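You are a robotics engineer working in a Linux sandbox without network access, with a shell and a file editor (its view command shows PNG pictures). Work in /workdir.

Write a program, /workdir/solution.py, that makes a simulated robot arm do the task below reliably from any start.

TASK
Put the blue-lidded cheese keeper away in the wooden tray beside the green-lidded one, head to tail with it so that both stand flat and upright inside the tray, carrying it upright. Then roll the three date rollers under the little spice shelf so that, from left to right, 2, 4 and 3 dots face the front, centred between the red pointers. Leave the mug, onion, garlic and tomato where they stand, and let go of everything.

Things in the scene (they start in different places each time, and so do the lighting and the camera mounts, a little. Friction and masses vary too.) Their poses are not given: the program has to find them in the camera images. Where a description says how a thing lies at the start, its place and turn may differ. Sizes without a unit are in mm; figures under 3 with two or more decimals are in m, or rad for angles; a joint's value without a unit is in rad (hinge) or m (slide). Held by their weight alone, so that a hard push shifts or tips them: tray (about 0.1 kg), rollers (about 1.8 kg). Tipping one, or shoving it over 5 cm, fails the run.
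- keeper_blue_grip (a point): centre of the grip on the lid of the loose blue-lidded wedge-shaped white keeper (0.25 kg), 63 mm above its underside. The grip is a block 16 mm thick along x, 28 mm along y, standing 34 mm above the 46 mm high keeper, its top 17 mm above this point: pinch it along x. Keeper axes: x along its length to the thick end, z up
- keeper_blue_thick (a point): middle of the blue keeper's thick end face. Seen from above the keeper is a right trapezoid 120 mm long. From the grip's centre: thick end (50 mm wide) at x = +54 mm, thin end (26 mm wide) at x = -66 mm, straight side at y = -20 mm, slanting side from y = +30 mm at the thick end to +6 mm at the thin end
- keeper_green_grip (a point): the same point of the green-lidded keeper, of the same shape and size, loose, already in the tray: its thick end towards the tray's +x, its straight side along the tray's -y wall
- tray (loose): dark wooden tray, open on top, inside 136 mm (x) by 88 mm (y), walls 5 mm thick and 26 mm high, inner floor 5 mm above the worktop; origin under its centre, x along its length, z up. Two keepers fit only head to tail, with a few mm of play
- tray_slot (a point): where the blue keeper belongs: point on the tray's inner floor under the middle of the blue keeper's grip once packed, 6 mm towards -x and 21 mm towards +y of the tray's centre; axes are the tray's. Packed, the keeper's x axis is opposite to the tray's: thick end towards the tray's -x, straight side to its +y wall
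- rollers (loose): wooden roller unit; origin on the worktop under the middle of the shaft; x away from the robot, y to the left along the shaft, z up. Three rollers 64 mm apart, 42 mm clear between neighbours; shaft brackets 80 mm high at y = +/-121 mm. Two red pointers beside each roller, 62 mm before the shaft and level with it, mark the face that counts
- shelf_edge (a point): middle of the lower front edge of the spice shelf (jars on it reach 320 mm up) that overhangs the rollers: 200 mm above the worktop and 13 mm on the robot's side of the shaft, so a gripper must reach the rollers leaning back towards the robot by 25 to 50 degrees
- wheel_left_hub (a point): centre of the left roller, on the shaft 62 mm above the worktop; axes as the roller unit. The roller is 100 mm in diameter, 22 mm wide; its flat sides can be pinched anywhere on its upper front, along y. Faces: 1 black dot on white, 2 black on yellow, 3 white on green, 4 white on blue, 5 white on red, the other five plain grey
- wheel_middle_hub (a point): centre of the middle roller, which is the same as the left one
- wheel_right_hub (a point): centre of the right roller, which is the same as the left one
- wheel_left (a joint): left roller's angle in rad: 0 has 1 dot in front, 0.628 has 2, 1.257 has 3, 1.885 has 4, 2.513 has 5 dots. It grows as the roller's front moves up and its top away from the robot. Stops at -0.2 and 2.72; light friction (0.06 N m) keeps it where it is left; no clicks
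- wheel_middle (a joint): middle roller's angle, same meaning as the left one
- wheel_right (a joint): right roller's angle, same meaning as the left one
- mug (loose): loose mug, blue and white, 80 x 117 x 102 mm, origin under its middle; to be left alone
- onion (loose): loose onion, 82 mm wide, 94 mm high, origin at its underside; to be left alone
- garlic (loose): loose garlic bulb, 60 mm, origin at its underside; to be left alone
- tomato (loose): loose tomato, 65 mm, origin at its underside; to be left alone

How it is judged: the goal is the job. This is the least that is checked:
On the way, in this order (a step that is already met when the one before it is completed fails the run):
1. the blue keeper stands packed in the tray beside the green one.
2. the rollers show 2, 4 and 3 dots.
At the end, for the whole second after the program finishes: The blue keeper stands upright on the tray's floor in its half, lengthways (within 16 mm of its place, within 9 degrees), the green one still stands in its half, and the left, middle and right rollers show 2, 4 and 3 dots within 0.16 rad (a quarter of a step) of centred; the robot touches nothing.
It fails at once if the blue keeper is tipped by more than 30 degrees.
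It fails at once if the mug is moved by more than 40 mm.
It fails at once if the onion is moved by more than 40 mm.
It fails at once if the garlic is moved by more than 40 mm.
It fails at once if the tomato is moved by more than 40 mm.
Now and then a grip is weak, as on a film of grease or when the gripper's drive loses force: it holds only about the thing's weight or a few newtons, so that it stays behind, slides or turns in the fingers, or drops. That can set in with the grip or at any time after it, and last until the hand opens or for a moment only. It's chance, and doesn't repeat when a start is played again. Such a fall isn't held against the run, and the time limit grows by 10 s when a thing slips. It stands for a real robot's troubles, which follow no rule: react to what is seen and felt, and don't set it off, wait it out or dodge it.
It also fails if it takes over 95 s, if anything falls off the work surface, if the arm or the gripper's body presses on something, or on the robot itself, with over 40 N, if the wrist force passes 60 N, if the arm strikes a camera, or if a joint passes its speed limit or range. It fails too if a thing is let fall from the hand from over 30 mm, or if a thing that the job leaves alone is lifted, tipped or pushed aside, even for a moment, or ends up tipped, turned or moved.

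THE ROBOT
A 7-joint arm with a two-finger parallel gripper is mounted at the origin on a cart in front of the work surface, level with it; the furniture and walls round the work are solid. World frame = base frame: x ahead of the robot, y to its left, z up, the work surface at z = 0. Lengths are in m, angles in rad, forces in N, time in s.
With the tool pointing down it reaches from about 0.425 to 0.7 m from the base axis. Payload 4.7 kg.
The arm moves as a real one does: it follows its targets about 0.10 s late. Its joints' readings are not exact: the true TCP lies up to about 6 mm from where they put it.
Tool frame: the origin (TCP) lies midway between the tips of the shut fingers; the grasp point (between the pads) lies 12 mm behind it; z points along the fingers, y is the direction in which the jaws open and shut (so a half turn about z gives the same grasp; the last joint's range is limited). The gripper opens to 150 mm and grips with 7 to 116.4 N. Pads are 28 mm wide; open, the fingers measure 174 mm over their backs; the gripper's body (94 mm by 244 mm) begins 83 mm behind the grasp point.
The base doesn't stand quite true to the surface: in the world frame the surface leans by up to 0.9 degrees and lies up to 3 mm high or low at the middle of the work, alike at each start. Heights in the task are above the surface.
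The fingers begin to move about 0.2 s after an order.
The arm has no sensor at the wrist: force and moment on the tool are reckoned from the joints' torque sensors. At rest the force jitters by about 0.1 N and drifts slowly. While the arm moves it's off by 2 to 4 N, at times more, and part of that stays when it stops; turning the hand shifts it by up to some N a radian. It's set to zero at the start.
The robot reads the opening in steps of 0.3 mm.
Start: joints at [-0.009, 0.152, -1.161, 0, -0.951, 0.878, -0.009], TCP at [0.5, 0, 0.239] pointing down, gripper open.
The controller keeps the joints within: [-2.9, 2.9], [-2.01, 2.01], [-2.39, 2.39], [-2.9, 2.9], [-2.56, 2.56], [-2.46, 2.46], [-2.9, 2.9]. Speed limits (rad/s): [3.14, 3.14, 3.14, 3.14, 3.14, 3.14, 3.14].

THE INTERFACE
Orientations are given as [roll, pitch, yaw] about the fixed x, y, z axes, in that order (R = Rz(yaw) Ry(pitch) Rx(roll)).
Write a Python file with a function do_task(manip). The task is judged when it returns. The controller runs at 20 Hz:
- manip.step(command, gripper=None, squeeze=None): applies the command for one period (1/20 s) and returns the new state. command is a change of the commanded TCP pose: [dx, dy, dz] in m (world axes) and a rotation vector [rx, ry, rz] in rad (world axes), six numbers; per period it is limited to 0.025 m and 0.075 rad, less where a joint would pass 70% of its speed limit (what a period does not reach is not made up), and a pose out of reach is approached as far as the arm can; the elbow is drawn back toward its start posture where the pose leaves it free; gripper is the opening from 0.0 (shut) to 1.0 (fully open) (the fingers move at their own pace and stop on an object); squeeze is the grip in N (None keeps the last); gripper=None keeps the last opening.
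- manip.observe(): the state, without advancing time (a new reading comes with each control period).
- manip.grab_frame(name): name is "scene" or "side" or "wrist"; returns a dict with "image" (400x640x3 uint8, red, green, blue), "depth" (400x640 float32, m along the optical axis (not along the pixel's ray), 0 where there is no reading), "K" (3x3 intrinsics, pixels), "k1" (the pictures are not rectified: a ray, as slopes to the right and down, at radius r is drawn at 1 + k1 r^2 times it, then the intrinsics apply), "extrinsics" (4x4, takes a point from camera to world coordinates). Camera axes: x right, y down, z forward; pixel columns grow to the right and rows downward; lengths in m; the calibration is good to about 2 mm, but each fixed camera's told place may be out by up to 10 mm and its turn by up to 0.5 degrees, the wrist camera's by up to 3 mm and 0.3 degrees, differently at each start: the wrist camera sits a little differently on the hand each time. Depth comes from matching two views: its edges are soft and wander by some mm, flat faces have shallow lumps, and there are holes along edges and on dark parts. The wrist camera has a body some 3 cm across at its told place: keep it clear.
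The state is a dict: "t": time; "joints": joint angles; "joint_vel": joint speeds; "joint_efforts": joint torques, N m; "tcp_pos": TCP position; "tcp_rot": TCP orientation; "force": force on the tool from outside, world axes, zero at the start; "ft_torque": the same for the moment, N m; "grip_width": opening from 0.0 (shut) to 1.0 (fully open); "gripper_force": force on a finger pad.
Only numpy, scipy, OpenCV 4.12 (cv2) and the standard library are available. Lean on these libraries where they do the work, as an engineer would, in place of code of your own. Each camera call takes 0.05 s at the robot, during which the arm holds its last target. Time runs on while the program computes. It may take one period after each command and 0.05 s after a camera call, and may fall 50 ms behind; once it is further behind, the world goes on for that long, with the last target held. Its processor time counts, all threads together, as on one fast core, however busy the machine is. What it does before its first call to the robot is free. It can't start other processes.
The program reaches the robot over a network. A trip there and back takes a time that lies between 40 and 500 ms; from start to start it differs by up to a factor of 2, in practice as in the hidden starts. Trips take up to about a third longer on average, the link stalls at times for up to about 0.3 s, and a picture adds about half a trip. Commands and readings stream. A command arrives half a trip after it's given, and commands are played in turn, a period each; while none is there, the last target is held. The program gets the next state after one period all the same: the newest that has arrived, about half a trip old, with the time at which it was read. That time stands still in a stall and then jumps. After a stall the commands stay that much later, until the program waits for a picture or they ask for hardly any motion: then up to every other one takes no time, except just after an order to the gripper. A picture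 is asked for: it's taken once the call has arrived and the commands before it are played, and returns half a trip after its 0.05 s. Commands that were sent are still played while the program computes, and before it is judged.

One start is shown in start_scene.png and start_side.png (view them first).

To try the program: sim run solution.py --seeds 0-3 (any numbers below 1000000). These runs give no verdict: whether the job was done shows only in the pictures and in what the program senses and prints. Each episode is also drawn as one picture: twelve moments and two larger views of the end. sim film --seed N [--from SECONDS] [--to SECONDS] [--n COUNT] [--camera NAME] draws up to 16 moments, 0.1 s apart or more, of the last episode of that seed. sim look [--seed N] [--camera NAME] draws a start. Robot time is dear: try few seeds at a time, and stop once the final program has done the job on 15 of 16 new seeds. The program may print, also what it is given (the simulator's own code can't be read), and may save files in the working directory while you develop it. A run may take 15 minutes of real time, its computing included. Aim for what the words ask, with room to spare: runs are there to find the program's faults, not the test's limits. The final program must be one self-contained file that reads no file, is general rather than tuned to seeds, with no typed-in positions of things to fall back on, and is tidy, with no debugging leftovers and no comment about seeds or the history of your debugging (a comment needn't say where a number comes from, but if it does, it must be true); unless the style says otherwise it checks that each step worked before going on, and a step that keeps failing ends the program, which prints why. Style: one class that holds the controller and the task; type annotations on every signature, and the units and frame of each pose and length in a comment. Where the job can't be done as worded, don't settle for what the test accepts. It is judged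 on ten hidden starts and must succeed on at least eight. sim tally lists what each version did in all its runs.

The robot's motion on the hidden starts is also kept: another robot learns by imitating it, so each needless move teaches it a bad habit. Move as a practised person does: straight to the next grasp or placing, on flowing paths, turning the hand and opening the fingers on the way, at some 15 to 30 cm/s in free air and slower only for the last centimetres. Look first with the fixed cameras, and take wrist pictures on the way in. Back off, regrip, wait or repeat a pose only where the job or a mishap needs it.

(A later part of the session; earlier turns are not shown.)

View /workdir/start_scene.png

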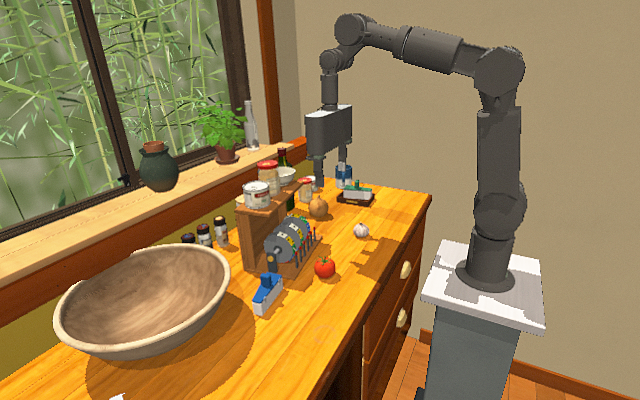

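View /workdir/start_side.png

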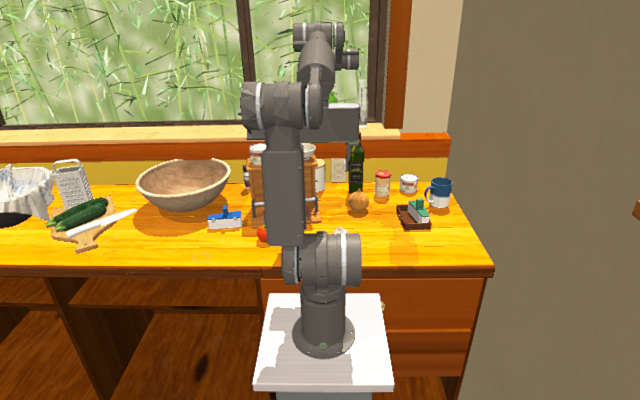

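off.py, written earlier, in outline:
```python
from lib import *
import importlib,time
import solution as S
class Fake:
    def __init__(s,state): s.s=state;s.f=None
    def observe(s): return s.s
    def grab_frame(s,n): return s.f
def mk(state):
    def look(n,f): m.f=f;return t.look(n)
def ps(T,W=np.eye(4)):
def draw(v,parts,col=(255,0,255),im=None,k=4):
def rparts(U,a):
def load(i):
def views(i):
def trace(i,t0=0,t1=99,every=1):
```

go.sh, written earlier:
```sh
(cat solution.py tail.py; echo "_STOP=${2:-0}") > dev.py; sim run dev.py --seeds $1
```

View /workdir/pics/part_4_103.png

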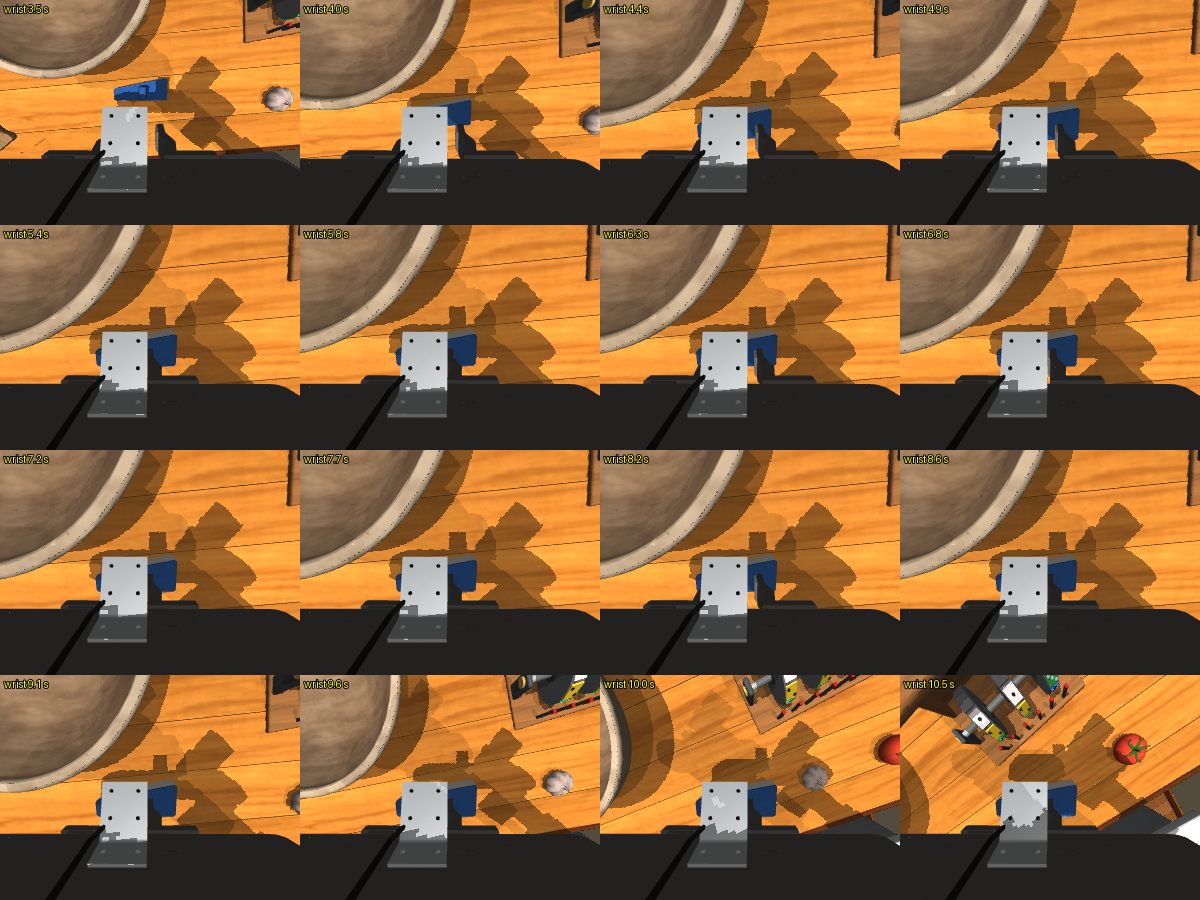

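```bash
cd /workdir && rm -f data/r*.pkl; sh go.sh 103 5; python3 -c "
from off import *
import glob
for f in ['data/r0.pkl']+sorted(glob.glob('data/keep/[bcd]*.pkl')):
    st=[e for e in load(f) if e[0]=='step'];k=[i for i,e in enumerate(st) if e[2]==0 and e[3]==20]
    for i in k:
        j=next(n for n in range(i,len(st)) if st[n][4]['grip_width']*150<22)
        print(f[-6:],' '.join('%.1f/%.0f%s'%(e[4]['grip_width']*150,e[4]['gripper_force'],'*' if np.abs(e[1]).max()>1e-9 else '') for e in st[j:j+12]))
"
```

```text
seed 103: ran (10.85 s, 0.26 s of it while the program computed)
  peaks (forces smoothed over 0.04 s; joint_speed as a share of its limit): {'wrist_N': 6.68, 'joint_speed': 0.2}
  printed:
    rec 0
    Stopped: dev stop
seed 103 drawn, picture: /workdir/pics/film_62_103.png
1 run
r0.pkl 21.1/0 16.0/20 16.0/20 16.0/20* 16.0/20* 16.0/20* 16.0/20* 16.0/20* 16.0/20* 16.0/20* 16.0/20* 16.0/20*
c0.pkl 16.0/20 16.0/20 16.0/20* 16.0/20* 16.0/20* 16.0/20* 16.0/20* 16.0/20* 16.0/20* 16.0/20* 16.0/20* 16.0/20*
c1.pkl 16.0/20 16.0/20 16.0/20* 16.0/20* 16.0/20* 16.0/20* 16.0/20* 16.0/20* 16.0/20* 16.0/20* 16.0/20* 16.0/20*
c2.pkl 17.7/4 16.0/20 16.0/20 16.0/20* 16.0/20* 16.0/20* 16.0/20* 16.0/20* 16.0/20* 16.0/20* 16.0/20* 16.0/20*
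c3.pkl 16.0/20 16.0/20 16.0/20* 16.0/20* 16.0/20* 16.0/20* 16.0/20* 16.0/20* 16.0/20* 16.0/20* 16.0/20* 16.0/20*
c4.pkl 17.7/0 16.0/20 16.0/20 16.0/20* 16.0/20* 16.0/20* 16.0/20* 16.0/20* 16.0/20* 16.0/20* 16.0/20* 16.0/20*
c6.pkl 16.0/20 16.0/20 16.0/20* 16.0/20* 16.0/20* 16.0/20* 16.0/20* 16.0/20* 16.0/20* 16.0/20* 16.0/20* 16.0/20*
c7.pkl 16.0/20 16.0/20 16.0/20* 16.0/20* 16.0/20* 16.0/20* 16.0/20* 16.0/20* 16.0/20* 16.0/20* 16.0/20* 16.0/20*
d0.pkl 17.7/0 16.0/20 16.0/20 16.0/20* 16.0/20* 16.0/20* 16.0/20* 16.0/20* 16.0/20* 16.0/20* 16.0/20* 16.0/20*
d1.pkl 16.0/20 16.0/20 16.0/20* 16.0/20* 16.0/20* 16.0/20* 16.0/20* 16.0/20* 16.0/20* 16.0/20* 16.0/20* 16.0/20*
```

```bash
cd /workdir && sim run solution.py --seeds 104-109
```

```text
seed 104: ran (27.29 s, 0.33 s of it while the program computed)
  peaks (forces smoothed over 0.04 s; joint_speed as a share of its limit): {'wrist_N': 10.47, 'joint_speed': 0.35}
seed 105: ran (28.18 s, 0.41 s of it while the program computed)
  peaks (forces smoothed over 0.04 s; joint_speed as a share of its limit): {'wrist_N': 8.88, 'joint_speed': 0.36}
seed 106: ran (28.9 s, 0.23 s of it while the program computed)
  peaks (forces smoothed over 0.04 s; joint_speed as a share of its limit): {'wrist_N': 12.39, 'joint_speed': 0.33}
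seed 107: ran (29.53 s, 0.51 s of it while the program computed)
  peaks (forces smoothed over 0.04 s; joint_speed as a share of its limit): {'wrist_N': 13.22, 'joint_speed': 0.46}
seed 108: ran (27.68 s, 0.42 s of it while the program computed)
  peaks (forces smoothed over 0.04 s; joint_speed as a share of its limit): {'wrist_N': 12.53, 'joint_speed': 0.31}
seed 109: ran (27.82 s, 0.38 s of it while the program computed)
  peaks (forces smoothed over 0.04 s; joint_speed as a share of its limit): {'wrist_N': 9.17, 'joint_speed': 0.29}
seed 104 drawn, picture: /workdir/pics/film_68_104.png
seed 105 drawn, picture: /workdir/pics/film_68_105.png
seed 106 drawn, picture: /workdir/pics/film_68_106.png
seed 107 drawn, picture: /workdir/pics/film_68_107.png
seed 108 drawn, picture: /workdir/pics/film_68_108.png
seed 109 drawn, picture: /workdir/pics/film_68_109.png
6 run
```

```bash
cd /workdir && sim run solution.py --seeds 110-115; cat > sheet.py <<'EOF'
import cv2,glob,sys,numpy as np
rows=[]
for s in sys.argv[2:]:
    f=sorted(glob.glob(f'pics/film_*_{s}.png'),key=lambda f:int(f.split('_')[1]))[0];im=cv2.imread(f)
    z=lambda a,w:cv2.resize(a,(w,260),interpolation=cv2.INTER_CUBIC)
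    r=np.hstack([z(im[70:200,90:240],300),z(im[520:650,990:1140],300),z(im[740:920,200:500],433),z(im[860:990,920:1080],320)])
    cv2.putText(r,s,(4,20),0,.7,(255,255,255),2);rows.append(r)
cv2.imwrite(sys.argv[1],np.vstack(rows))
EOF
python3 sheet.py pics/s1.png 100 101 104 105 106; python3 sheet.py pics/s2.png 107 108 109 110 111; python3 sheet.py pics/s3.png 112 113 114 115
```

```text
seed 110: ran (28.17 s, 0.37 s of it while the program computed)
  peaks (forces smoothed over 0.04 s; joint_speed as a share of its limit): {'wrist_N': 9.42, 'joint_speed': 0.47}
seed 111: ran (27.08 s, 0.53 s of it while the program computed)
  peaks (forces smoothed over 0.04 s; joint_speed as a share of its limit): {'wrist_N': 10.25, 'joint_speed': 0.43}
seed 112: ran (28.58 s, 0.58 s of it while the program computed)
  peaks (forces smoothed over 0.04 s; joint_speed as a share of its limit): {'wrist_N': 10.45, 'joint_speed': 0.3}
seed 113: ran (28.0 s, 0.42 s of it while the program computed)
  peaks (forces smoothed over 0.04 s; joint_speed as a share of its limit): {'wrist_N': 11.15, 'joint_speed': 0.44}
seed 114: ran (31.92 s, 0.41 s of it while the program computed)
  peaks (forces smoothed over 0.04 s; joint_speed as a share of its limit): {'wrist_N': 9.82, 'joint_speed': 0.39}
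seed 115: ran (28.47 s, 0.4 s of it while the program computed)
  peaks (forces smoothed over 0.04 s; joint_speed as a share of its limit): {'wrist_N': 9.85, 'joint_speed': 0.51}
seed 110 drawn, picture: /workdir/pics/film_74_110.png
seed 111 drawn, picture: /workdir/pics/film_74_111.png
seed 112 drawn, picture: /workdir/pics/film_74_112.png
seed 113 drawn, picture: /workdir/pics/film_74_113.png
seed 114 drawn, picture: /workdir/pics/film_74_114.png
seed 115 drawn, picture: /workdir/pics/film_74_115.png
6 run
```

View /workdir/pics/s1.png

View /workdir/pics/s2.png

View /workdir/pics/s3.png

View /workdir/pics/film_74_114.png

```bash
cd /workdir && sim tally
```

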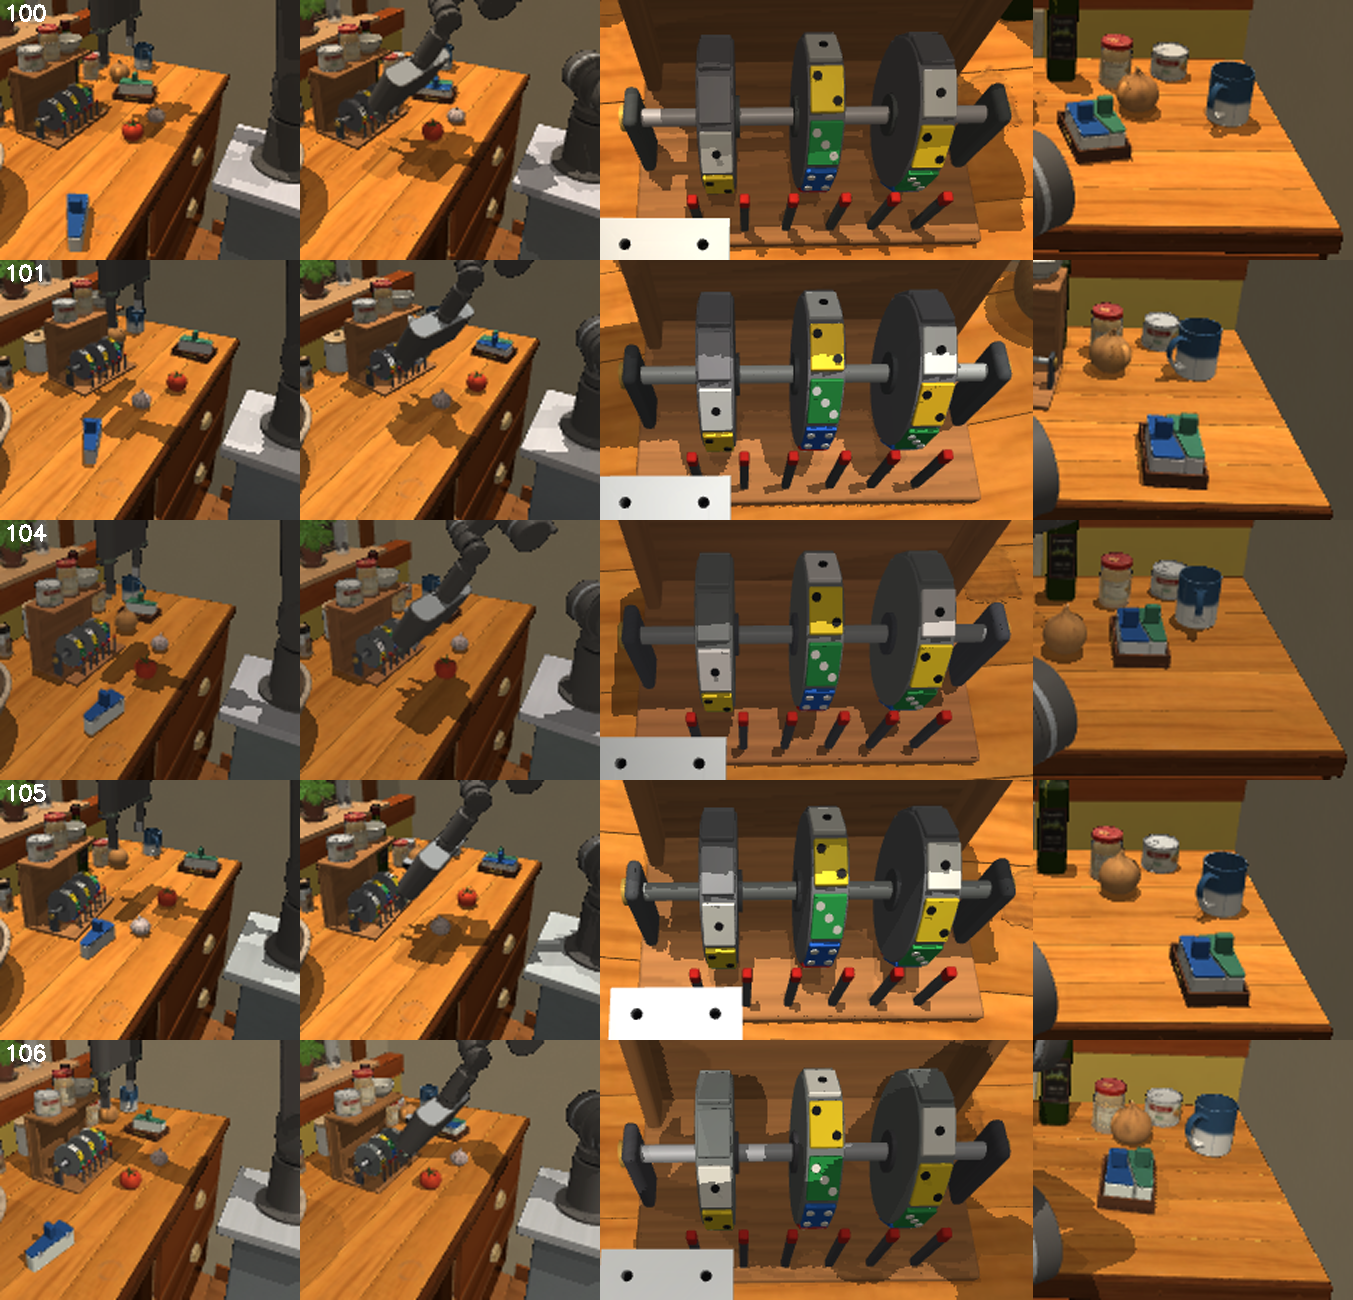

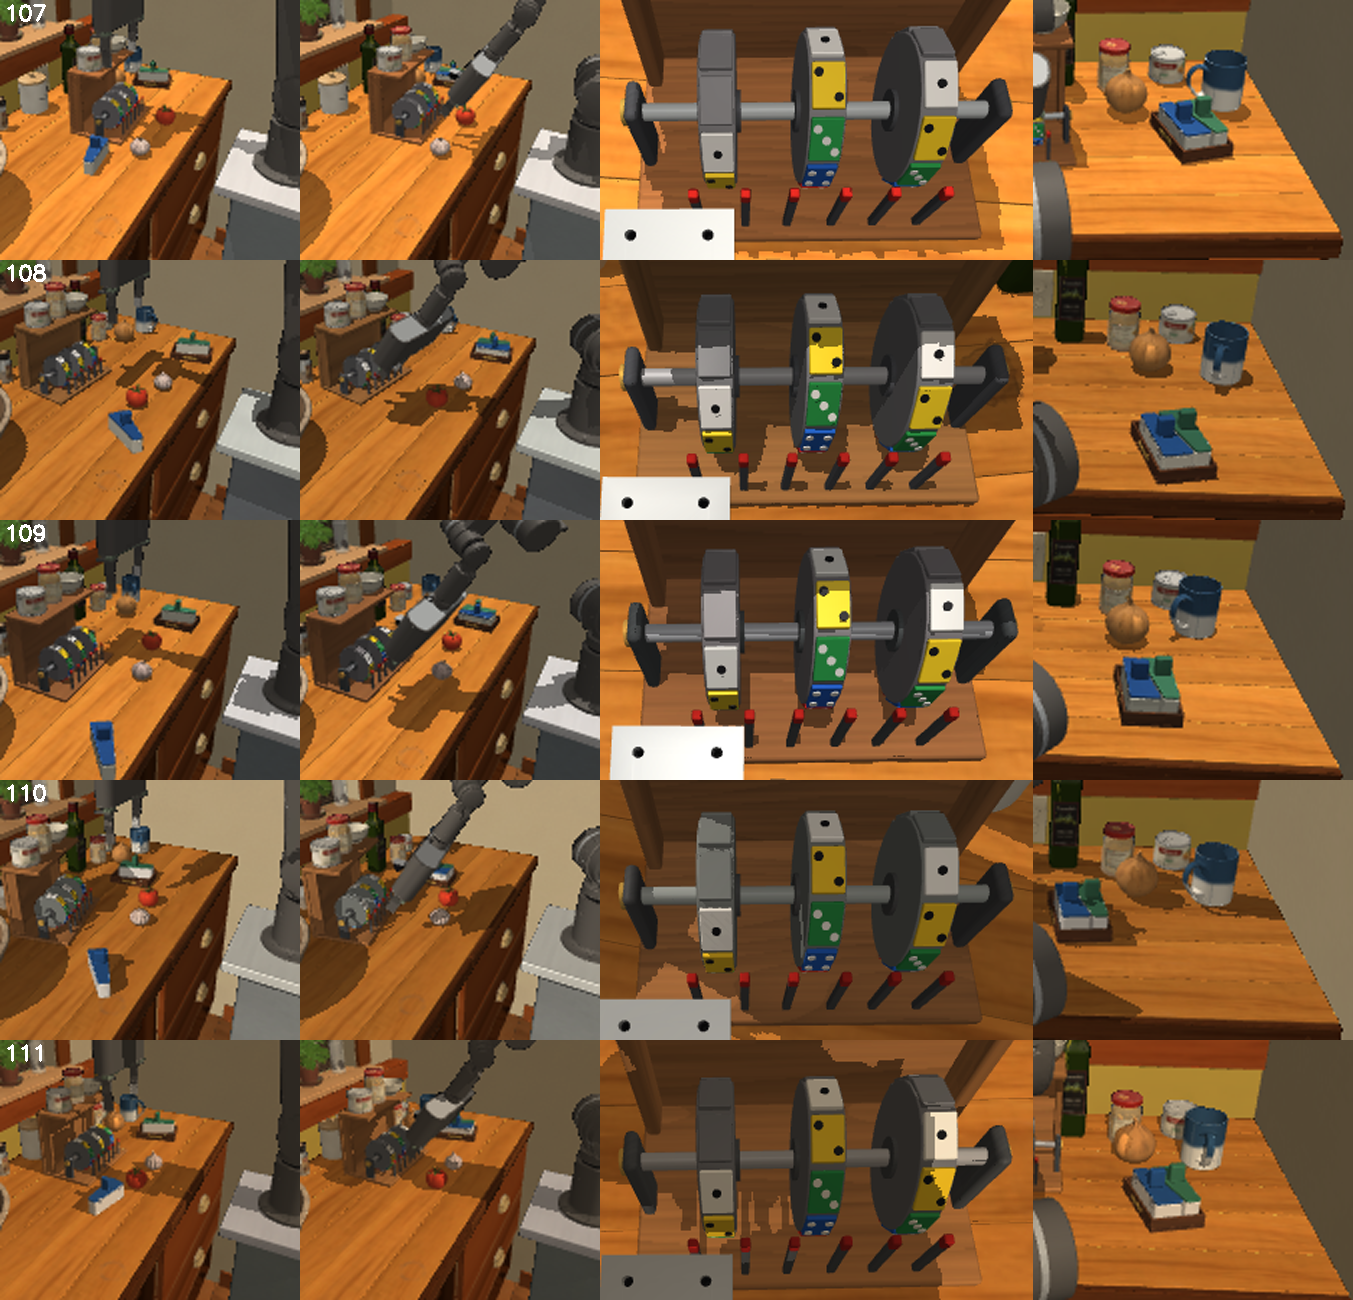

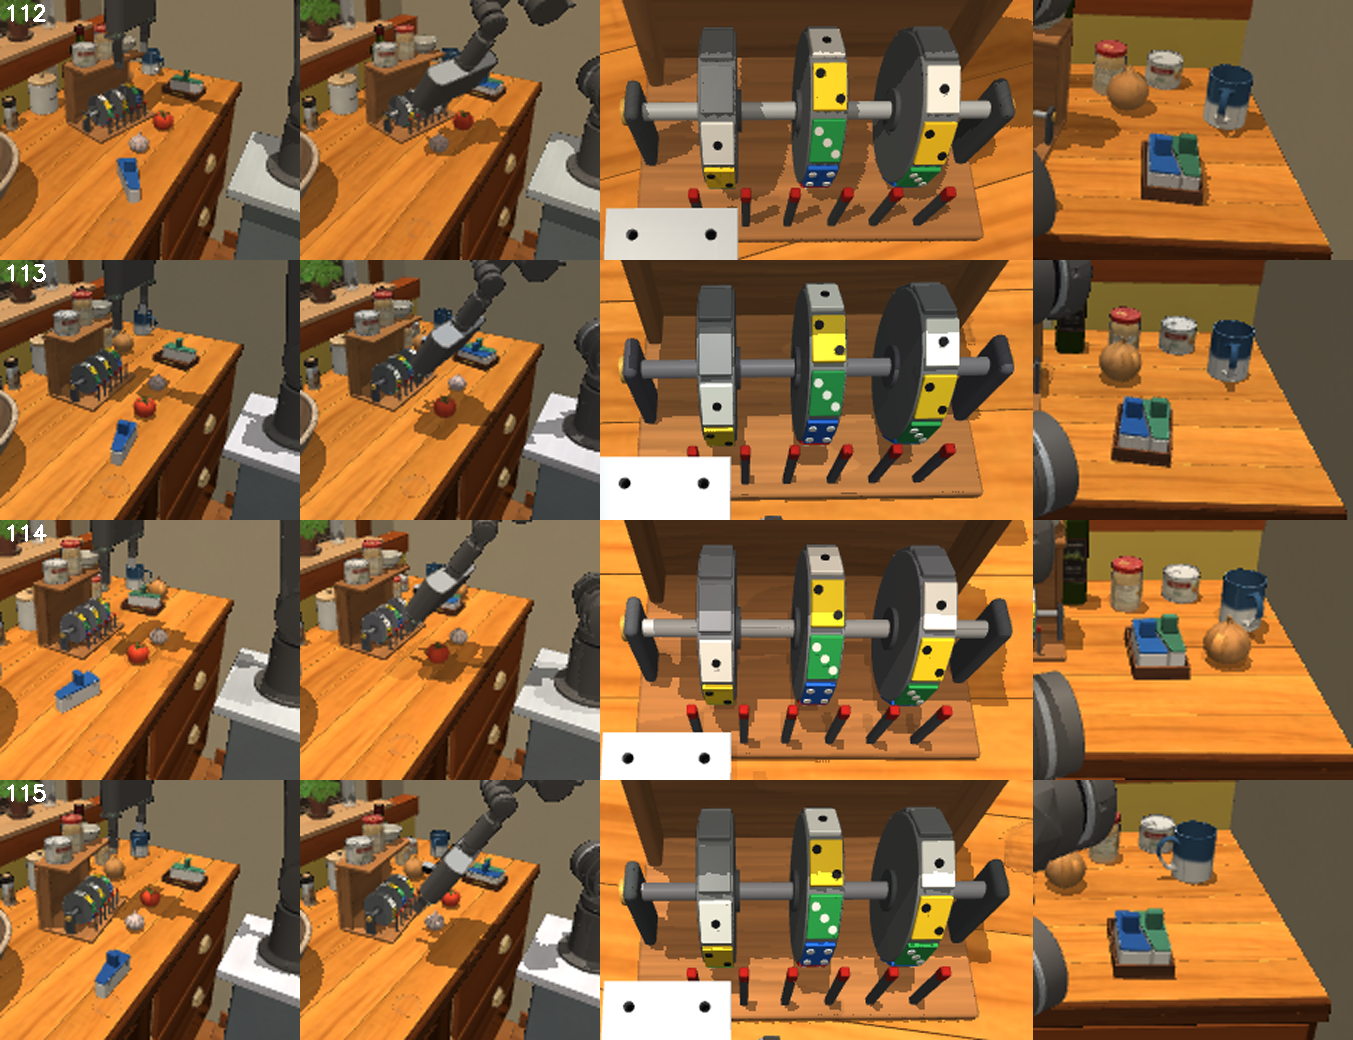

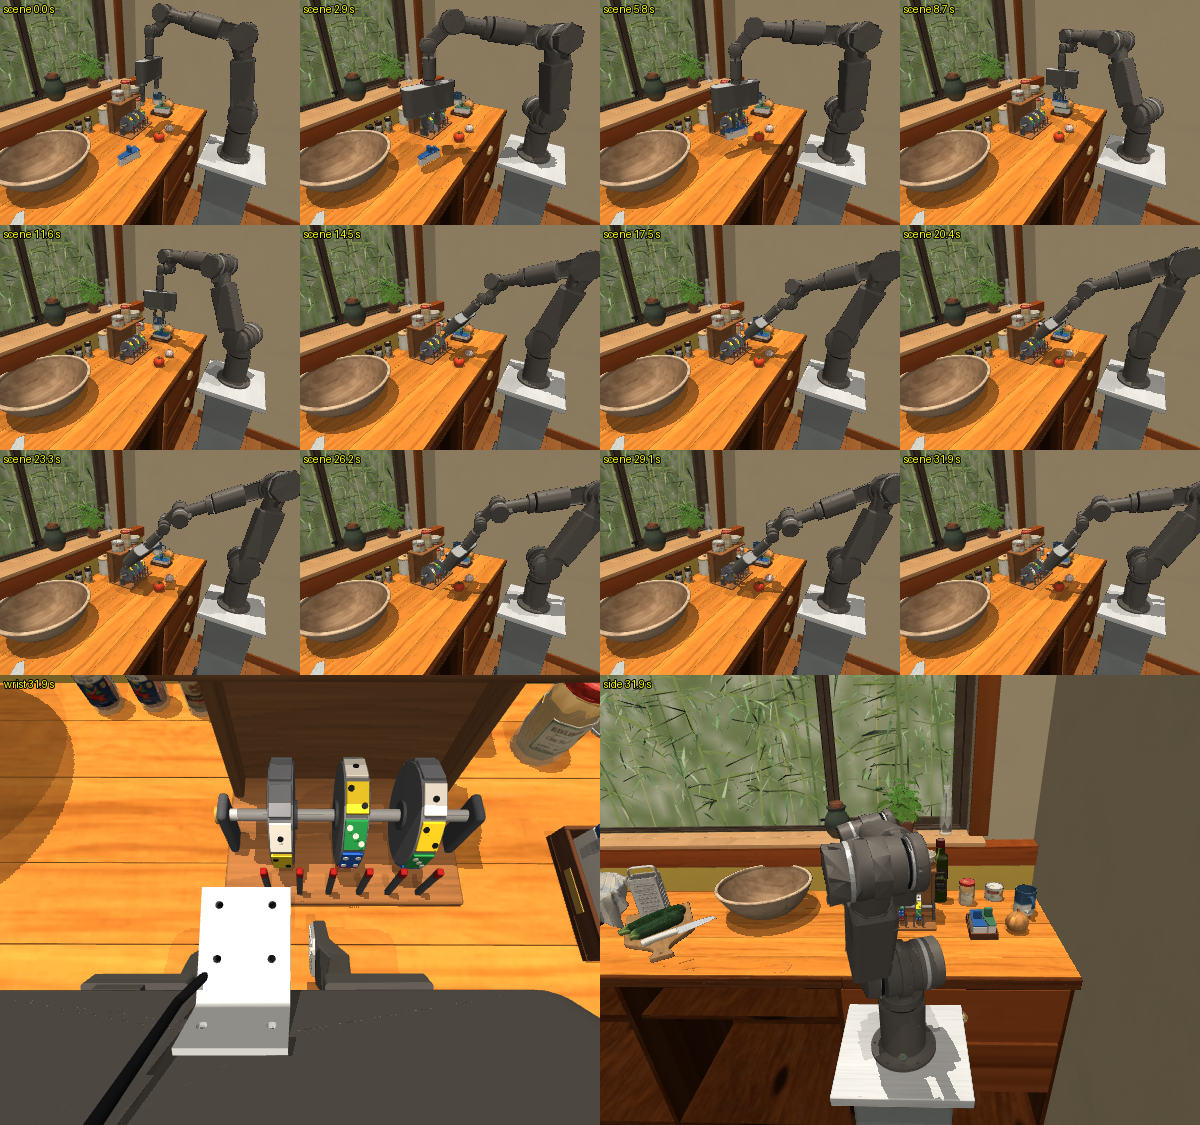

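```text
versions 1-8: 21 runs
version 9, dev.py: 4 runs, on seeds 5-8; peak wrist force 12 N, highest fall 0 mm, largest shift of a thing to be left alone 0 mm
version 10, dev.py: 6 runs, on seeds 8-13; peak wrist force 13 N, highest fall 0 mm, largest shift of a thing to be left alone 0 mm
version 11, dev.py: 8 runs, on seeds 13-20; peak wrist force 13 N, highest fall 0 mm, largest shift of a thing to be left alone 0 mm
version 12, devA.py: 1 runs, on seeds 21; peak wrist force 58 N, highest fall 0 mm, largest shift of a thing to be left alone 0 mm
version 13, devB.py: 2 runs, on seeds 22-23; peak wrist force 62 N, highest fall 68 mm, largest shift of a thing to be left alone 0 mm
version 14, devA.py: 1 runs, on seeds 21; peak wrist force 26 N, highest fall 0 mm, largest shift of a thing to be left alone 0 mm
version 15, devB.py: 3 runs, on seeds 22-24; peak wrist force 9 N, highest fall 44 mm, largest shift of a thing to be left alone 153 mm
version 16, dev.py: 8 runs, on seeds 24-31; peak wrist force 43 N, highest fall 0 mm, largest shift of a thing to be left alone 0 mm
version 17, dev.py: 1 runs, on seeds 29; peak wrist force 7 N, highest fall 0 mm, largest shift of a thing to be left alone 0 mm
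version 18, dev.py: 2 runs, on seeds 24,29; peak wrist force 14 N, highest fall 0 mm, largest shift of a thing to be left alone 0 mm
version 19, solution.py as it stands: 16 runs, on seeds 100-115; peak wrist force 13 N, highest fall 0 mm, largest shift of a thing to be left alone 0 mm
version 20, dev.py: 1 runs, on seeds 103; peak wrist force 7 N, highest fall 0 mm, largest shift of a thing to be left alone 0 mm
```

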